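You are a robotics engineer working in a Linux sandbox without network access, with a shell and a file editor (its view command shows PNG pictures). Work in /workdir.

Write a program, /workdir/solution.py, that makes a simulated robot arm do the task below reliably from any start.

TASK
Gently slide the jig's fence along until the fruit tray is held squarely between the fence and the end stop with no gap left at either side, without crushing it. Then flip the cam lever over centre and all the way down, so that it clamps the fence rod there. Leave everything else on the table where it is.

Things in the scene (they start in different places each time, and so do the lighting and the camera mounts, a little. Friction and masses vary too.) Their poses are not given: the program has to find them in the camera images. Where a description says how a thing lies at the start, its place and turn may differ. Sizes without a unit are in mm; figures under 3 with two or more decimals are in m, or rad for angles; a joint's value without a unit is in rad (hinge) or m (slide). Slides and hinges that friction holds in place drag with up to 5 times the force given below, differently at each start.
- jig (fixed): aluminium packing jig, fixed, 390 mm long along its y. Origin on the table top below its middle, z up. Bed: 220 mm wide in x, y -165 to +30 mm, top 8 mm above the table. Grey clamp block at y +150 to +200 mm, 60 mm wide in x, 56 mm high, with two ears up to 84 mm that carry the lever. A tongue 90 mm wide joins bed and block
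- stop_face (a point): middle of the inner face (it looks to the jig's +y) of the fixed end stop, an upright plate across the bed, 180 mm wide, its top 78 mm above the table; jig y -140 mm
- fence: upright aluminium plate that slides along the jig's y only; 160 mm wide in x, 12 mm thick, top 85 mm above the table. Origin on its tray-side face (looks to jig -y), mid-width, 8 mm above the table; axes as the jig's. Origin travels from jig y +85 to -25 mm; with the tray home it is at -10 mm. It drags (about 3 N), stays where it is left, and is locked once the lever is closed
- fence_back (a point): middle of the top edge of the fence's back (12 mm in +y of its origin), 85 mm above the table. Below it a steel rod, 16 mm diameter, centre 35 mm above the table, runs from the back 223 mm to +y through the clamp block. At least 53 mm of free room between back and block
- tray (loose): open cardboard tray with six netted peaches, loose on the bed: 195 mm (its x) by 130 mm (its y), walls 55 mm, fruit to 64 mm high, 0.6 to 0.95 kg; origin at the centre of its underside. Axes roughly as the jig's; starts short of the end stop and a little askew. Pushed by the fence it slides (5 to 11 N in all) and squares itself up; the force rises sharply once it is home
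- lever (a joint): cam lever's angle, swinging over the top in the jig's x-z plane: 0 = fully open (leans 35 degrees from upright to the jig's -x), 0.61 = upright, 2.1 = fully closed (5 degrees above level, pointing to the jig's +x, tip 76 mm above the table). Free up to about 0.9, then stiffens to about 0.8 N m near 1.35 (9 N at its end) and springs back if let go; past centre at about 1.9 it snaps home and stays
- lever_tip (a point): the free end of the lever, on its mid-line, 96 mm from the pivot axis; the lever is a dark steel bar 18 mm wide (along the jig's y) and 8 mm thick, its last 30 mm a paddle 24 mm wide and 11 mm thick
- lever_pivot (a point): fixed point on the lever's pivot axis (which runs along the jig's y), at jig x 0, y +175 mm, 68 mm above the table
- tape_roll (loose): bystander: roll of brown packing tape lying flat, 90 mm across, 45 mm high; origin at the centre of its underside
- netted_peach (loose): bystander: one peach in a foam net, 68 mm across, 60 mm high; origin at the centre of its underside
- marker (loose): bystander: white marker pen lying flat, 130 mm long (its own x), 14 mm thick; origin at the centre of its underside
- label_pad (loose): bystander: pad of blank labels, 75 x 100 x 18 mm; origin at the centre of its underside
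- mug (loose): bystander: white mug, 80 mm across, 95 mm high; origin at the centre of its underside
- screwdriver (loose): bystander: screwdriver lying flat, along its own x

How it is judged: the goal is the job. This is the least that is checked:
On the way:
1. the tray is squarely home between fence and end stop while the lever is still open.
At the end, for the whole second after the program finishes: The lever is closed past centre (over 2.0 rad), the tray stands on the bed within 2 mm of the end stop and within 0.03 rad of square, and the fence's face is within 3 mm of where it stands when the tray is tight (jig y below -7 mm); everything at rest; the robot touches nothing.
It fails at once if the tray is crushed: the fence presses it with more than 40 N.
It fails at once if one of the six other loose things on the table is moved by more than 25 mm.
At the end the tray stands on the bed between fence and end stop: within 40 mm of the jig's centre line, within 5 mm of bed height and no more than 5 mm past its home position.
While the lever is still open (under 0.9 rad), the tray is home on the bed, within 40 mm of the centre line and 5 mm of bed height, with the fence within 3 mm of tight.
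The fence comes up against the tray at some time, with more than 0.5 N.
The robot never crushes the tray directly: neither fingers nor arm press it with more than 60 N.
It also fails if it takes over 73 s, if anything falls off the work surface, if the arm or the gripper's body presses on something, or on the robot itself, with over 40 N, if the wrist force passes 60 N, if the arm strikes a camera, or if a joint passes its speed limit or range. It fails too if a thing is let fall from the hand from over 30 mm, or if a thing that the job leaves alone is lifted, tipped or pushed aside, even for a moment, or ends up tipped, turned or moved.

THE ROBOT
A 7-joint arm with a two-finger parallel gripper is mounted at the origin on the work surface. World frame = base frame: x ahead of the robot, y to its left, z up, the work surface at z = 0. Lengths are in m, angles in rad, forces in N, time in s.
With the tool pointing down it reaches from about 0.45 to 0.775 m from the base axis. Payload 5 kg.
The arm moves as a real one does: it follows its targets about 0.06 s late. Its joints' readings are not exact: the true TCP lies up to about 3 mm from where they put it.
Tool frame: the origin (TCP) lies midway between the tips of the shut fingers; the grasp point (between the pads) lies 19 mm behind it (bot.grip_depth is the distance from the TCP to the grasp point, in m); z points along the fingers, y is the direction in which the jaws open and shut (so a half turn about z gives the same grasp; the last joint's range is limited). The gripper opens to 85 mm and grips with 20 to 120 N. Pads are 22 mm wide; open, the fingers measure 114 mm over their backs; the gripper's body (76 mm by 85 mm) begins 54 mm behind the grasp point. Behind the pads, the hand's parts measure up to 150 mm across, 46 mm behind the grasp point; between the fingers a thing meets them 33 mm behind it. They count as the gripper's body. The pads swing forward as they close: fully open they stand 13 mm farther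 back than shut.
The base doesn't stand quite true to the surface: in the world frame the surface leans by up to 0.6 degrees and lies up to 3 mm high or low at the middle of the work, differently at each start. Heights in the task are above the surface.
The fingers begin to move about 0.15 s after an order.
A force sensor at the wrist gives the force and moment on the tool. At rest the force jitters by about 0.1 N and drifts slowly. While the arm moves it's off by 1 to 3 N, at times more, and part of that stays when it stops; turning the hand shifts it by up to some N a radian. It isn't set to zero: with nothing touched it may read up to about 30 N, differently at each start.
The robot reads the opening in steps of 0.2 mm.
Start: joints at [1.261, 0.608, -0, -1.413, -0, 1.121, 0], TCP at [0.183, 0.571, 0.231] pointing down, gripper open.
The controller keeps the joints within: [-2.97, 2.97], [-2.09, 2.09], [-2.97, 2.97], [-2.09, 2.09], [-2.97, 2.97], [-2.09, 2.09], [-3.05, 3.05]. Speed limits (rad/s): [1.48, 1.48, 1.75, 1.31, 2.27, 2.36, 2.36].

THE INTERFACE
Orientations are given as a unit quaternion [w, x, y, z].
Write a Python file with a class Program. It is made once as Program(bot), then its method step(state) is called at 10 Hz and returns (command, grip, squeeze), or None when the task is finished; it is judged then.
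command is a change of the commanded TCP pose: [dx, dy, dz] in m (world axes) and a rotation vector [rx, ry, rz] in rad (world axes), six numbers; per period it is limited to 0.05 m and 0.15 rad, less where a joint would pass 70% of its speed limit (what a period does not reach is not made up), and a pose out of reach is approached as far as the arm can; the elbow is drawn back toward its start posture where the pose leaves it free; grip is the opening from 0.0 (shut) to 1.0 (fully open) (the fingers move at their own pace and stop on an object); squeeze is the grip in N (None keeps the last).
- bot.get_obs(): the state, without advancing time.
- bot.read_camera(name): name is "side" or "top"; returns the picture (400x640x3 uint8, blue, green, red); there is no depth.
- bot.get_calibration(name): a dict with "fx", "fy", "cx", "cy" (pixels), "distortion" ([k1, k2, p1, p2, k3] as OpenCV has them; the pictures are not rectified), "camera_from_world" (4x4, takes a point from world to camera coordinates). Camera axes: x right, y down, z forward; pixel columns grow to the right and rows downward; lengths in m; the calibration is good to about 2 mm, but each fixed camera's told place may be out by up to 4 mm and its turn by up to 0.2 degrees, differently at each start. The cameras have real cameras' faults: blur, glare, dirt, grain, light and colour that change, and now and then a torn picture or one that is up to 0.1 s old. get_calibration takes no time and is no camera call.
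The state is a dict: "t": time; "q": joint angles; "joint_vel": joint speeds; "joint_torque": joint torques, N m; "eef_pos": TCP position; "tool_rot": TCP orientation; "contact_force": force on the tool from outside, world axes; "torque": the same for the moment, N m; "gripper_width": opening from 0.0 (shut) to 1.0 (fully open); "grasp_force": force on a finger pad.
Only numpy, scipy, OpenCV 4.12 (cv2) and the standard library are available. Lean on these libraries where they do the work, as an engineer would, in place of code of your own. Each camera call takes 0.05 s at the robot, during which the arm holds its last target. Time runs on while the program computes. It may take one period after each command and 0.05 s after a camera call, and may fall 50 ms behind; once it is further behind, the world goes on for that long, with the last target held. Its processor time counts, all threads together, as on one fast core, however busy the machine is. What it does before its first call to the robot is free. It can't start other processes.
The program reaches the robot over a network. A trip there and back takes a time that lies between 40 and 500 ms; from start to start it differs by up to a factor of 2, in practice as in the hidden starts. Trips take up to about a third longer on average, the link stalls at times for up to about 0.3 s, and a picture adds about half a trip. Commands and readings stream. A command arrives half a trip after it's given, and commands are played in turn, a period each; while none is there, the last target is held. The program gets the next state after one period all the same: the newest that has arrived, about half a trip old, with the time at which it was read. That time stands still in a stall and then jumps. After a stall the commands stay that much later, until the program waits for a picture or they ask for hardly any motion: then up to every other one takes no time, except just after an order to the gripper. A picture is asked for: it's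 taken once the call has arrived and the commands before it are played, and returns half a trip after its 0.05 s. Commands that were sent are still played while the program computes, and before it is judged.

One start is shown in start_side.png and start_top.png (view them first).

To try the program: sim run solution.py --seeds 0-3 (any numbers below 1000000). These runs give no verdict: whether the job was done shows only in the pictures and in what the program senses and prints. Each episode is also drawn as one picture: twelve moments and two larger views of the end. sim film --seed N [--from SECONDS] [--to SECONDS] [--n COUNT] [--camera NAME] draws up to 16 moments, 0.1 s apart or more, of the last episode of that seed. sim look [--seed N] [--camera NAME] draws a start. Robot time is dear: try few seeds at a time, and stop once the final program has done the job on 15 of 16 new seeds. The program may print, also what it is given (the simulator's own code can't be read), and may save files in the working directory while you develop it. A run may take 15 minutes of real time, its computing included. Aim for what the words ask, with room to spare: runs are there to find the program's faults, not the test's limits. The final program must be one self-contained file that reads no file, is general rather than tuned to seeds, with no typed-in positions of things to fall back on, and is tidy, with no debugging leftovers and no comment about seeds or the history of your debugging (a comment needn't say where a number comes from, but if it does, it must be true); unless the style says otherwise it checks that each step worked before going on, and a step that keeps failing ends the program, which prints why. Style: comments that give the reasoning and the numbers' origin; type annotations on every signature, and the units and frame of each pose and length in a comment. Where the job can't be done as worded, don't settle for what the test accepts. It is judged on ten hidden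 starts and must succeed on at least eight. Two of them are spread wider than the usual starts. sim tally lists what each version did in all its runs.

View /workdir/start_side.png

View /workdir/start_top.png

```bash
cd /workdir; ls -la; sim --help; python3 --version; nproc; python3 -c "import cv2, scipy, numpy; print(cv2.__version__, scipy.__version__, numpy.__version__)"
```

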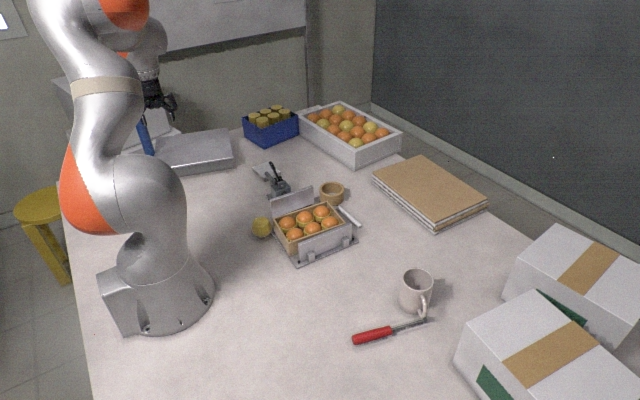

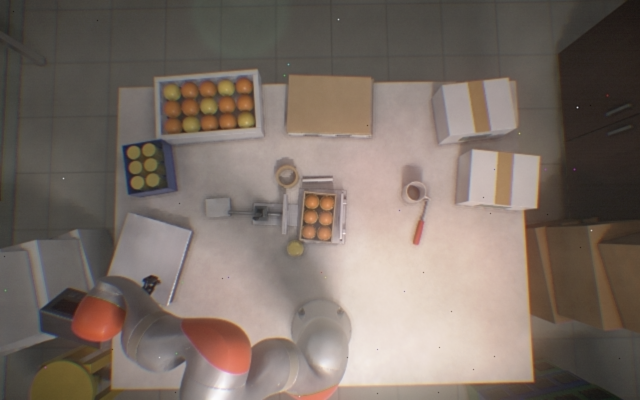

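```text
total 668
drwxr-xr-x  3 agent agent   4096 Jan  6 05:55 .
drwxr-xr-x 23 root  root    4096 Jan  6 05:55 ..
drwxr-xr-x  2 agent agent   4096 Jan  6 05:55 pics
-rw-r--r--  1 agent agent 404373 Jan  1  1970 start_side.png
-rw-r--r--  1 agent agent 265567 Jan  1  1970 start_top.png
usage: sim [-h] {run,look,film,tally} ...

positional arguments:
  {run,look,film,tally}

options:
  -h, --help            show this help message and exit
Python 3.13.15
4
4.12.0 1.16.1 2.3.5
```

```bash
cd /workdir; ls pics; for c in run look film tally; do sim $c --help; done
python3 -c "
import cv2
a=cv2.imread('start_top.png')[150:270,190:370];b=cv2.imread('start_side.png')[150:280,230:380]
cv2.imwrite('zt.png',cv2.resize(a,None,fx=7,fy=7,interpolation=cv2.INTER_CUBIC));cv2.imwrite('zs.png',cv2.resize(b,None,fx=7,fy=7,interpolation=cv2.INTER_CUBIC))"
```

View /workdir/zt.png

View /workdir/zs.png

```text
usage: sim run [-h] [--seeds SEEDS] [--film] program

positional arguments:
  program

options:
  -h, --help     show this help message and exit
  --seeds SEEDS
  --film
usage: sim look [-h] [--seed SEED] [--camera CAMERA]

options:
  -h, --help       show this help message and exit
  --seed SEED
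  --camera CAMERA
usage: sim film [-h] [--seed SEED] [--from START] [--to STOP] [--n N]
                [--camera CAMERA]

options:
  -h, --help       show this help message and exit
  --seed SEED
  --from START
  --to STOP
  --n N
  --camera CAMERA
usage: sim tally [-h] [program]

positional arguments:
  program

options:
  -h, --help  show this help message and exit
```

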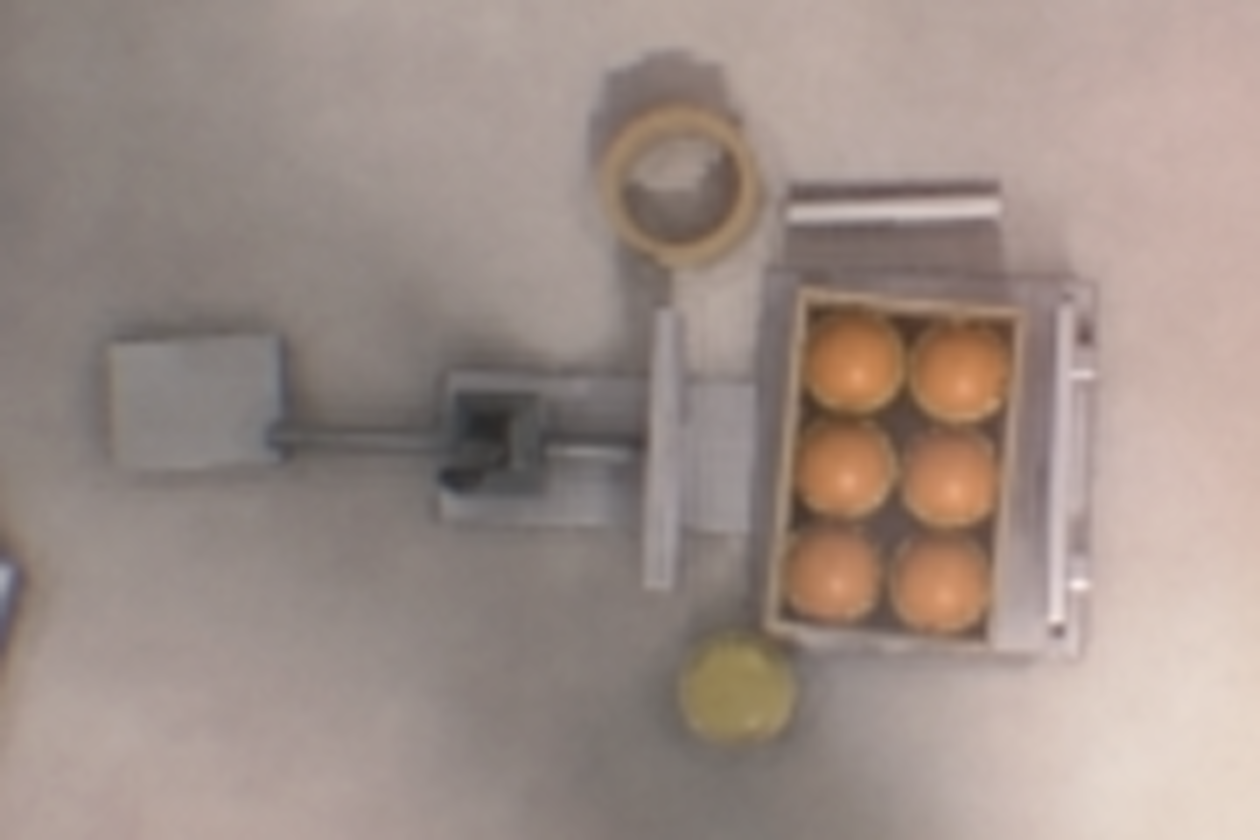

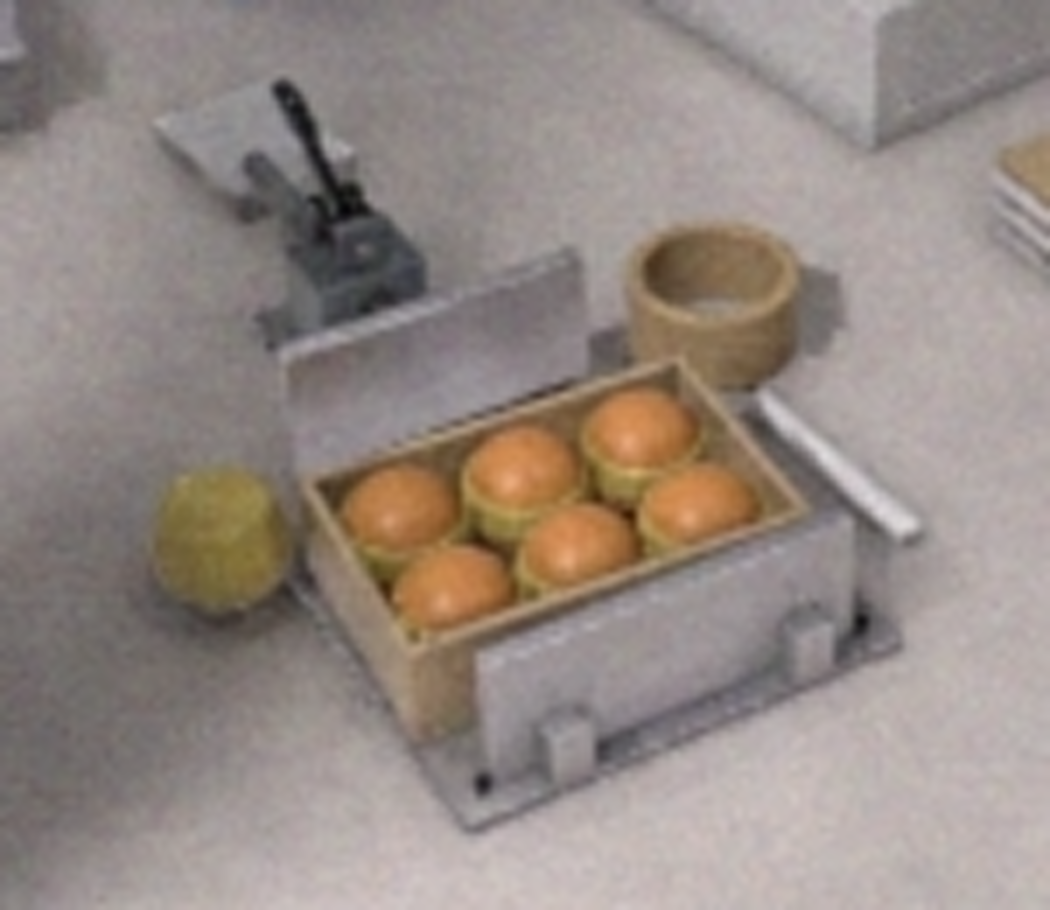

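```bash
cd /workdir; mkdir -p data; cat > cap.py <<'E'
import numpy as np, pickle, os, time
class Program:
    def __init__(s,bot):
        s.bot=bot
    def step(s,state):
        b=s.bot
        d={'state':state,'cal':{n:b.get_calibration(n) for n in('top','side')},'top':[],'side':[]}
        ts=[b.get_obs()['t']]
        for i in range(4):
            for n in('top','side'):
                d[n].append(b.read_camera(n)); ts.append(b.get_obs()['t'])
        k=len(os.listdir('data'))
        pickle.dump(d,open('data/c%02d.pkl'%k,'wb'))
        print(k,np.round(ts,2),b.grip_depth)
        if k==0: print(state,d['cal'])
        return None
E
time sim run cap.py --seeds 0-5; ls data pics
```

```text
seed 0: ran (3.08 s)
  peaks (forces smoothed over 0.04 s; joint_speed as a share of its limit): {'wrist_N': 0.02, 'joint_speed': 0.0}
  printed:
    1 [0.   0.17 0.38 0.61 0.82 1.05 1.27 1.49 1.72] 0.0187
seed 1: ran (3.05 s)
  peaks (forces smoothed over 0.04 s; joint_speed as a share of its limit): {'wrist_N': 0.02, 'joint_speed': 0.0}
  printed:
    3 [0.   0.17 0.38 0.61 0.82 1.04 1.26 1.48 1.7 ] 0.0187
seed 2: ran (2.48 s)
  peaks (forces smoothed over 0.04 s; joint_speed as a share of its limit): {'wrist_N': 0.03, 'joint_speed': 0.0}
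  printed:
    2 [0.   0.12 0.27 0.41 0.56 0.71 0.85 1.   1.15] 0.0187
seed 3: ran (2.73 s)
  peaks (forces smoothed over 0.04 s; joint_speed as a share of its limit): {'wrist_N': 0.03, 'joint_speed': 0.0}
  printed:
    0 [0.   0.13 0.32 0.49 0.68 0.85 1.03 1.21 1.38] 0.0187
    {'t': 0.0, 'q': array([ 1.26100602e+00,  6.07803670e-01, -1.75916214e-06, -1.41319844e+00,
            1.79385809e-05,  1.12059956e+00,  6.27917567e-06]), 'joint_vel': array([ 2.18658586e-04,  5.64467930e-04, -4.00688571e-04, -9.93693574e-04,
            1.48140728e-05, -1.02973922e-03, -1.20322614e-04]), 'joint_torque': array([  0.49107486, -58.27890052,  -0.29239958,  23.81283103,
            -0.61588374,   0.06158989,   0.06869894]), 'eef_pos': array([0.18290804, 0.57142824, 0.23131945]), 'tool_rot': array([-3.45888629e-06,  8.07735639e-01,  5.89544857e-01, -8.10689089e-06]), 'contact_force': array([4.22590013, 0.09045556, 0.60451444]), 'torque': array([ 0.00232786, -0.06090036, -0.036425  ]), 'grasp_force': 0.0, 'gripper_width': 1.0000585480093676} {'top': {'fx': 390.29, 'fy': 389.74, 'cx': 325.39, 'cy': 200.27, 'distortion': array([-0.05142,  0.05872, -0.00047,  0.00085, -0.01933]), 'camera_from_world': array([[ 0.02338479, -0.99968332, -0.00929551, -0.0149388 ],
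           [-0.9965274 , -0.0225657 , -0.08014945,  0.50890718],
           [ 0.07991431,  0.01113751, -0.99673951,  1.56306458],
           [ 0.        ,  0.        ,  0.        ,  1.        ]])}, 'side': {'fx': 391.97, 'fy': 391.51, 'cx': 324.31, 'cy': 203.04, 'distortion': array([-5.293e-02,  5.821e-02,  7.000e-05,  2.400e-04, -1.911e-02]), 'camera_from_world': array([[ 0.82903618, -0.55895361,  0.01642782, -0.4433785 ],
           [-0.32507907, -0.50564248, -0.79915536,  0.24766325],
           [ 0.45499738,  0.65718836, -0.60090003,  1.05969013],
           [ 0.        ,  0.        ,  0.        ,  1.        ]])}}
seed 4: ran (2.77 s)
  peaks (forces smoothed over 0.04 s; joint_speed as a share of its limit): {'wrist_N': 0.05, 'joint_speed': 0.0}
  printed:
    4 [0.   0.14 0.32 0.51 0.69 0.88 1.06 1.24 1.42] 0.0187
seed 5: ran (2.98 s)
  peaks (forces smoothed over 0.04 s; joint_speed as a share of its limit): {'wrist_N': 0.03, 'joint_speed': 0.0}
  printed:
    5 [0.   0.16 0.37 0.57 0.78 1.   1.21 1.42 1.62] 0.0187
6 run
data:
c00.pkl
c01.pkl
c02.pkl
c03.pkl
c04.pkl
c05.pkl

pics:

real	1m6.281s
user	0m0.078s
sys	0m0.046s
```

```bash
cd /workdir; sim look --seed 10; sim look --seed 11 --camera top; ls -R pics; python3 -c "
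import cv2,pickle,numpy as np
T=[];S=[]
for k in range(6):
    d=pickle.load(open('data/c%02d.pkl'%k,'rb'))
    T.append(np.median(d['top'],0).astype('uint8')[120:300,170:450]);S.append(np.median(d['side'],0).astype('uint8')[130:310,180:460])
    for n in d['cal']:
        M=d['cal'][n]['camera_from_world'];print(k,n,np.linalg.inv(M)[:3,3].round(3))
for n,L in(('t',T),('s',S)):
    cv2.imwrite('m%s.png'%n,cv2.resize(np.vstack([np.hstack(L[i:i+2]) for i in(0,2,4)]),None,fx=3,fy=3,interpolation=cv2.INTER_CUBIC))
"
```

View /workdir/mt.png

View /workdir/ms.png

```text
picture: /workdir/pics/look_1.png
picture: /workdir/pics/look_2.png
pics:
look_1.png
look_2.png
0 top [ 0.383 -0.021  1.599]
0 side [-0.034 -0.819  0.842]
1 top [ 0.391 -0.036  1.578]
1 side [-0.005 -0.843  0.85 ]
2 top [ 0.382 -0.01   1.6  ]
2 side [-0.012 -0.827  0.881]
3 top [ 0.389 -0.016  1.599]
3 side [ 0.001 -0.824  0.871]
4 top [ 0.386 -0.027  1.606]
4 side [ 0.015 -0.849  0.888]
5 top [ 0.385 -0.018  1.588]
5 side [-0.021 -0.835  0.863]
```

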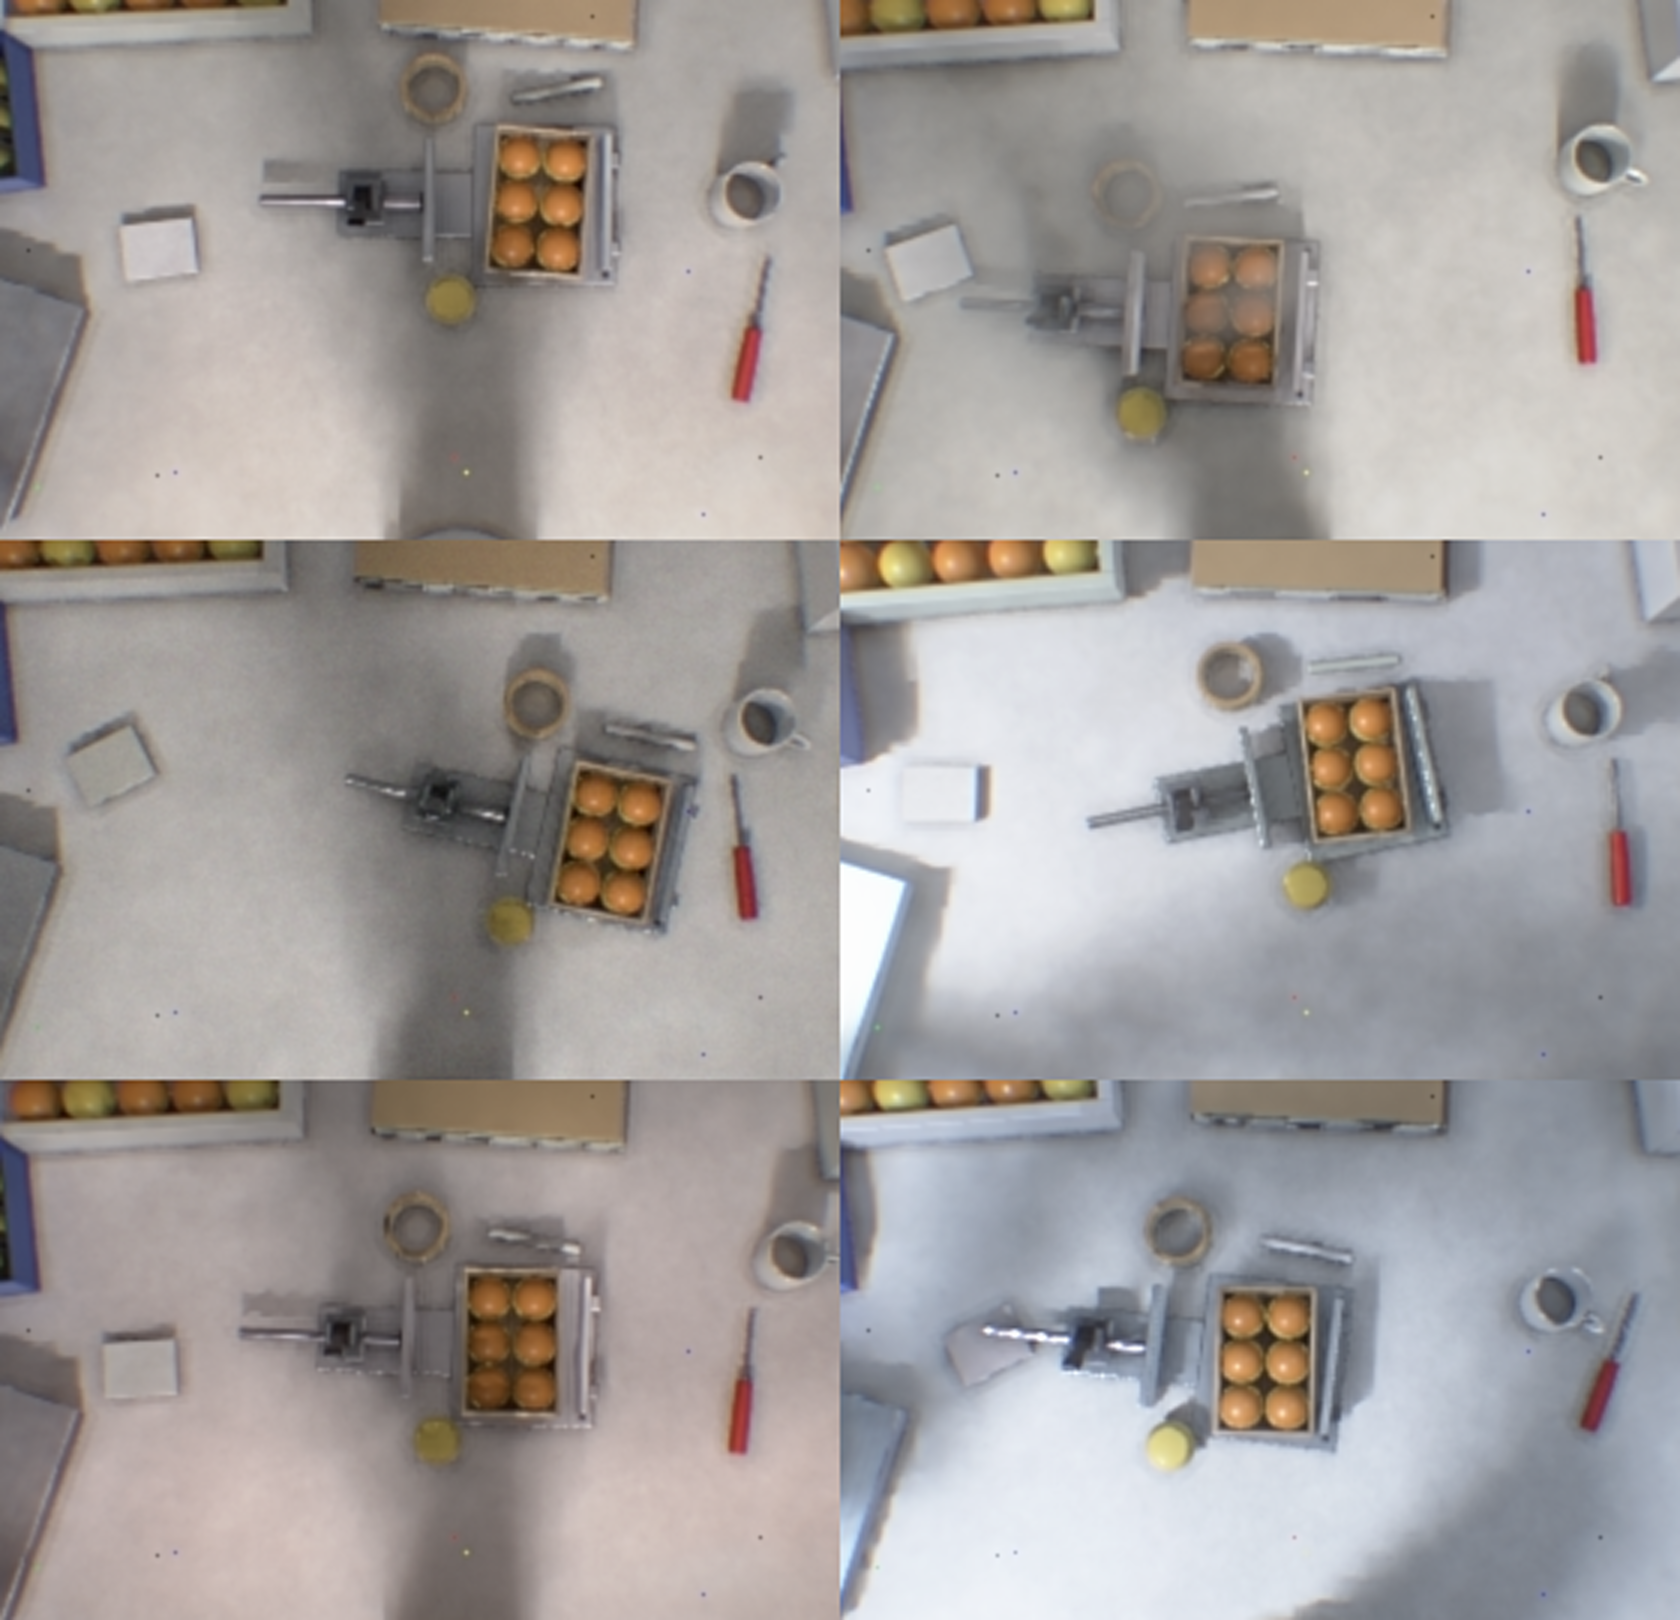

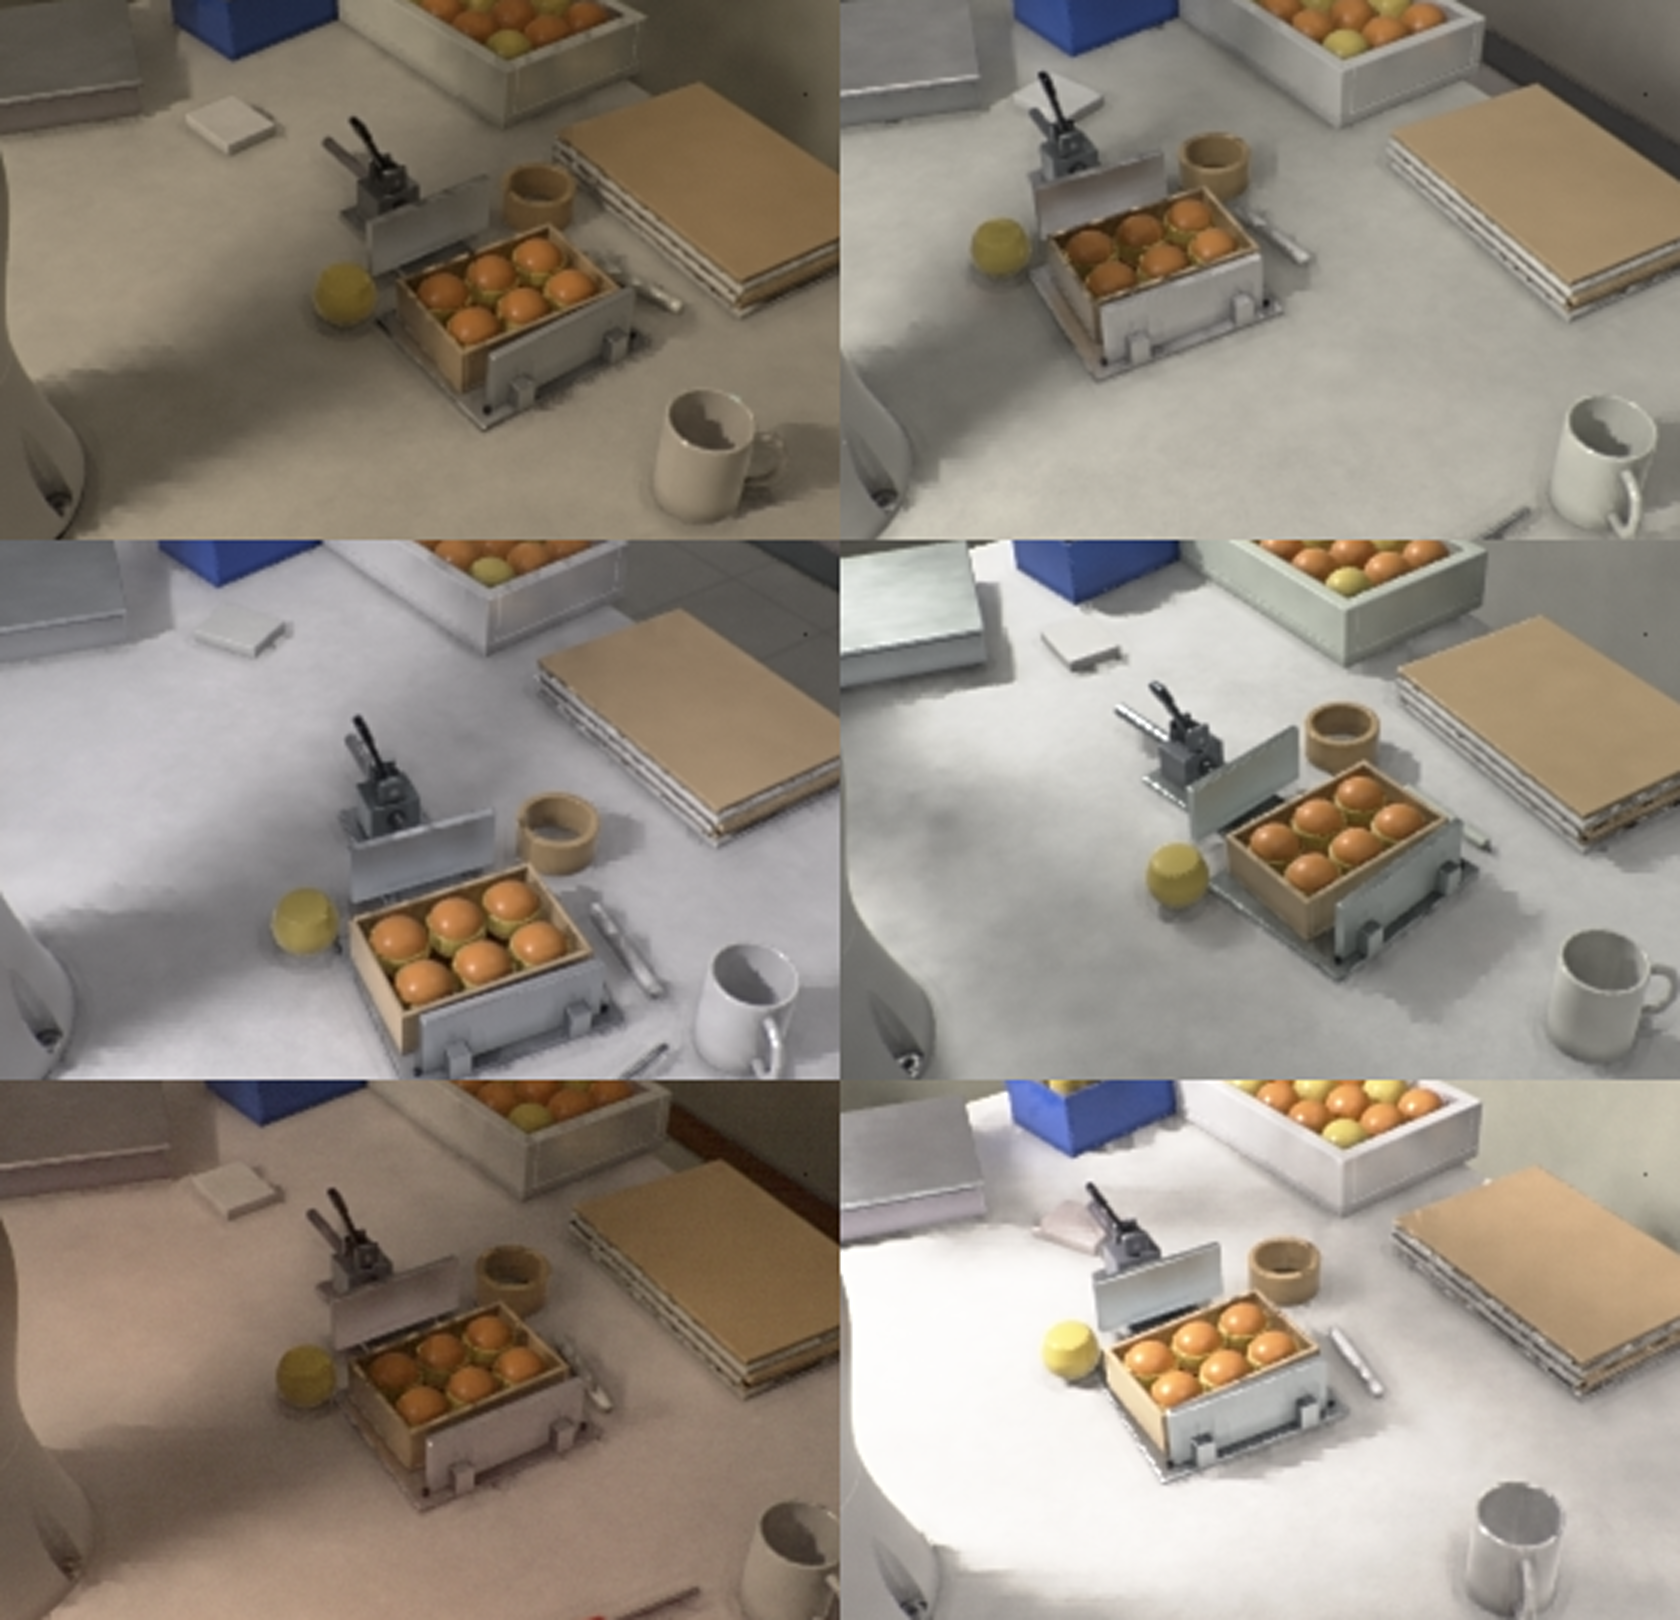

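```bash
cd /workdir; cat > vis.py <<'E'
from __future__ import annotations
from dataclasses import dataclass
from itertools import product
from typing import Any
import cv2, numpy as np
from scipy import ndimage, optimize
from scipy.spatial.transform import Rotation
Array=np.ndarray
MM=1e-3
PIVOT=np.array([0,175,68])*MM
LEVER_LENGTH=.096
LEVER_UPRIGHT=.61
def box(x0,x1,y0,y1,z0,z1): return np.array([[x0,y0,z0],[x1,y1,z1]])*MM
FIXED=[box(-110,110,-165,30,0,8),box(-45,45,30,210,0,8),box(-90,90,-150,-140,8,78),box(-30,30,150,200,8,56)]
FENCE=[box(-80,80,0,12,10,85)]
TRAY=box(-97.5,97.5,-65,65,0,55)

def place(pose,pts):
    pose=np.asarray(pose)[...,None,:]
    c,s=np.cos(pose[...,2]),np.sin(pose[...,2])
    x=pose[...,0]+c*pts[:,0]-s*pts[:,1]
    y=pose[...,1]+s*pts[:,0]+c*pts[:,1]
    return np.stack([x,y,np.broadcast_to(pts[:,2],x.shape)],-1)
def unplace(pose,pts):
    return (pts-[pose[0],pose[1],0])@Rotation.from_euler('z',pose[2]).as_matrix()

class View:
    def __init__(s,cal,frames):
        s.K=np.array([[cal['fx'],0,cal['cx']],[0,cal['fy'],cal['cy']],[0,0,1]])
        M=np.asarray(cal['camera_from_world']);s.P=s.K@M[:3];s.eye=np.linalg.inv(M)[:3,3]
        im=np.median(frames,0).astype(np.float32)
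        mx,my=cv2.initUndistortRectifyMap(s.K,np.asarray(cal['distortion']),None,s.K,im.shape[1::-1],cv2.CV_32FC1)
        s.image=cv2.remap(im,mx,my,cv2.INTER_CUBIC).clip(0,255)
        L=cv2.GaussianBlur(np.log(s.image+20),(0,0),.5)
        gx=cv2.Scharr(L,cv2.CV_32F,1,0,scale=1/32);gy=cv2.Scharr(L,cv2.CV_32F,0,1,scale=1/32)
        g=gx+1j*gy
        f=(g*g).mean(2);e=(abs(g)**2).mean(2)
        f=f/np.sqrt((e+.01**2)*(cv2.GaussianBlur(e,(0,0),2.5)+.02**2))
        s.fine=np.dstack([f.real,f.imag]).astype(np.float32)
        s.coarse=cv2.GaussianBlur(s.fine,(0,0),.8)
    def project(s,p):
        h=p@s.P[:,:3].T+s.P[:,3]
        return h[...,:2]/h[...,2:]
    def score(s,pose,edges,coarse=False):
        pose=np.atleast_2d(pose)
        a=s.project(place(pose,edges[:,0]));b=s.project(place(pose,edges[:,1]))
        d=b-a;m=(a+b)/2
        n=-d[...,1]+1j*d[...,0]
        n=n*n/(abs(n)+1e-9)
        if coarse or len(pose)>1:
            f=cv2.remap(s.coarse if coarse else s.fine,m.astype(np.float32),None,cv2.INTER_LINEAR)
        else:
            f=np.stack([ndimage.map_coordinates(s.fine[...,k],[m[...,1],m[...,0]],order=1) for k in(0,1)],-1)
        return (f[...,0]*n.real+f[...,1]*n.imag).sum(-1)

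def pieces(a,b):
    n=max(1,round(np.linalg.norm(b-a)/.008));p=np.linspace(a,b,n+1)
    return np.stack([p[:-1],p[1:]],1)
def box_edges(b):
    c=list(product((0,1),repeat=3));out=[]
    for i in c:
        for k in range(3):
            if i[k]==0:
                j=list(i);j[k]=1
                out.append(pieces(b[list(i),[0,1,2]],b[j,[0,1,2]]))
    return np.concatenate(out)
def hidden(pts,eye,b):
    d=eye-pts
    t=(np.stack([b[0]+.0005,b[1]-.0005])[:,None]-pts)/d
    return np.maximum(t.min(0).max(1),0)<t.max(0).min(1)
def bar_edges(a,b,r,eye):
    n=np.cross(b-a,eye-a);n*=r/np.linalg.norm(n)
    return np.concatenate([pieces(a+n,b+n),pieces(a-n,b-n),pieces(b-n,b+n)])
def lever_point(angle,r):
    return PIVOT+r*np.array([np.sin(angle-LEVER_UPRIGHT),0,np.cos(angle-LEVER_UPRIGHT)])
def model(view,jig,s,tray,lever=0):
    eye=unplace(jig,view.eye);sh=np.array([0,s,0])
    fixed=np.concatenate([box_edges(b) for b in FIXED])
    fence=np.concatenate([box_edges(FENCE[0]+sh),bar_edges(np.array([0,.012,.035])+sh,np.array([0,.235,.035])+sh,.008,eye)])
    out=[]
    for e in(fixed,fence):
        m=e.mean(1);h=hidden(unplace(tray,place(jig,m)),unplace(tray,view.eye),TRAY+[0,0,.008])
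        for b in FIXED+[FENCE[0]+sh]: h|=hidden(m,eye,b)
        out.append(e[~h])
    return out[0],out[1]-sh
def slid(jig,s):
    jig=np.asarray(jig,float);s=np.asarray(s)
    return jig+np.stack([-s*np.sin(jig[...,2]),s*np.cos(jig[...,2]),0*s*jig[...,2]],-1)

def find_tray(v):
    cell=.004
    xs=np.arange(.25,.95,cell);ys=np.arange(-.5,.5,cell)
    X,Y=np.meshgrid(xs,ys)
    im=cv2.remap(v.image,v.project(np.dstack([X,Y,0*X+.055])).astype(np.float32),None,cv2.INTER_LINEAR)
    L=np.log(im+10)
    o=L[...,2]-L[...,1]
    o=o-np.median(o)
    best=(-1,)
    u=np.arange(-35,36)*cell;U,V=np.meshgrid(u,u);G=np.stack([U.ravel(),V.ravel(),0*U.ravel()],1)
    for yaw in np.arange(-np.pi/2,np.pi/2,.04):
        p=unplace((0,0,yaw),G)
        d=np.hypot(np.minimum(abs(p[:,0]),abs(abs(p[:,0])-.062)),abs(p[:,1])-.031)
        t=np.clip((.026-d)/.006+.5,0,1).reshape(U.shape).astype(np.float32)
        r=cv2.matchTemplate(o,t,cv2.TM_CCOEFF_NORMED)
        _,m,_,(i,j)=cv2.minMaxLoc(r)
        if m>best[0]: best=(m,xs[i+35],ys[j+35],yaw)
    return np.array(best[1:]),best[0]

def find_jig(views,tray):
    best=None
    for flip in(0,np.pi):
        t=tray+[0,0,flip]
        nominal=slid(t,.055)
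        ms=[model(v,nominal,.07,tray) for v in views]
        g=np.array(list(product(np.arange(-.03,.031,.004),np.arange(-.08,-.019,.004),np.arange(-.2,.201,.025))))
        yaw=t[2]+g[:,2];c,s=np.cos(yaw),np.sin(yaw)
        P=np.stack([t[0]-c*g[:,0]+s*g[:,1],t[1]-s*g[:,0]-c*g[:,1],yaw],1)
        sc=sum(v.score(P,m[0],True) for v,m in zip(views,ms))
        S=np.arange(-.01,.0901,.002)
        for k in np.argsort(-sc)[:30]:
            f=sum(v.score(slid(P[k],S),m[1],True) for v,m in zip(views,ms))
            if best is None or sc[k]+f.max()>best[0]: best=(sc[k]+f.max(),P[k],S[f.argmax()])
    _,jig,s=best
    return refine(views,jig,s,tray)
def refine(views,jig,s,tray):
    own=[jig.copy(),jig.copy()]
    ms=[model(v,jig,s,tray) for v in views]
    g=np.array(list(product(np.arange(-.012,.0121,.0015),np.arange(-.012,.0121,.0015),[0])))
    for i,(v,m) in enumerate(zip(views,ms)):
        sc=v.score(jig+g,m[0])+v.score(slid(jig+g,s),m[1])
        own[i]=jig+g[sc.argmax()]
    def parts(p):
        return [[v.score(j,m[0])[0],v.score(slid(j,p[5]),m[1])[0]] for v,m,j in zip(views,ms,(p[[0,1,4]],p[[2,3,4]]))]
    p0=np.r_[own[0][:2],own[1][:2],jig[2],s]
    r=optimize.minimize(lambda p:-np.sum(parts(p)),p0,method='Nelder-Mead',options=dict(initial_simplex=p0+np.vstack([np.zeros(6),np.diag([.002]*4+[.015,.003])]),xatol=2e-4,fatol=.1))
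    p=r.x
    q=np.array(parts(p))/[[np.linalg.norm(np.diff(v.project(place(jig,e.reshape(-1,3))).reshape(-1,2,2),axis=1),axis=2).sum() for e in m] for v,m in zip(views,ms)]
    return p,q
E
cat > tv.py <<'E'
import pickle,glob,time,sys
from vis import *
np.set_printoptions(precision=4,suppress=True,linewidth=200)
rows=[]
for f in sorted(glob.glob('data/c*.pkl')):
    d=pickle.load(open(f,'rb'));t0=time.process_time()
    V=[View(d['cal'][n],d[n][:3]) for n in('top','side')]
    tray,m=find_tray(V[0]);t1=time.process_time();p,q=find_jig(V,tray)
    print(f,tray,round(m,2),p,q.ravel(),unplace(p[[0,1,4]],np.r_[tray[:2],0])[:2],round(t1-t0,2),round(time.process_time()-t1,2))
    row=[]
    for v,j in zip(V,(p[[0,1,4]],p[[2,3,4]])):
        c=v.project(place(j,np.array([[0,.05,.04]])))[0].astype(int)-[70,50]
        im=v.image[c[1]:c[1]+100,c[0]:c[0]+140];im=cv2.resize((im*240/np.percentile(im,99)).clip(0,255).astype('uint8'),None,fx=6,fy=6,interpolation=cv2.INTER_CUBIC)
        m=model(v,j,p[5],tray)
        for e,pp,col in((m[0],j,(0,255,0)),(m[1],slid(j,p[5]),(0,0,255))):
            for u in (v.project(place(pp,e.mean(1)))-c+.5)*6-.5: cv2.circle(im,tuple(u.round().astype(int)),1,col,-1)
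        row.append(im)
    rows.append(np.hstack(row))
cv2.imwrite('o1.png',np.vstack(rows[:3]));cv2.imwrite('o2.png',np.vstack(rows[3:6]))
E
python3 tv.py
```

View /workdir/o1.png

View /workdir/o2.png

```text
data/c00.pkl [ 0.566  -0.1    -0.0508] 0.83 [ 0.5591 -0.0419  0.5559 -0.043  -0.0036  0.0842] [0.4885 0.8313 0.6562 0.6549] [ 0.0071 -0.0581] 0.64 3.13
data/c01.pkl [ 0.434   0.072  -0.0508] 0.84 [ 0.4329  0.1227  0.4278  0.1218 -0.0629  0.0699] [0.5879 0.8272 0.7895 0.6732] [ 0.0043 -0.0505] 0.52 3.25
data/c02.pkl [ 0.454  -0.224  -0.1708] 0.81 [ 0.4766 -0.167   0.467  -0.1623 -0.2164  0.07  ] [0.4334 0.5766 0.7082 0.7376] [-0.0098 -0.0605] 0.52 3.2
data/c03.pkl [ 0.546  -0.08    0.0692] 0.85 [ 0.5306 -0.0241  0.5329 -0.0409  0.1738  0.0746] [0.6147 0.7924 0.6452 0.6291] [ 0.0055 -0.0577] 0.47 3.25
data/c04.pkl [ 0.506  -0.072   0.0292] 0.84 [ 0.5127 -0.0221  0.5066 -0.0178 -0.0239  0.0845] [0.4579 0.6854 0.6108 0.7469] [-0.0055 -0.05  ] 0.43 2.71
data/c05.pkl [ 0.466   0.028  -0.0108] 0.83 [ 0.4761  0.0855  0.4781  0.0901 -0.1235  0.0865] [0.6237 0.6577 0.6116 0.7664] [-0.0029 -0.0583] 0.41 3.0
```

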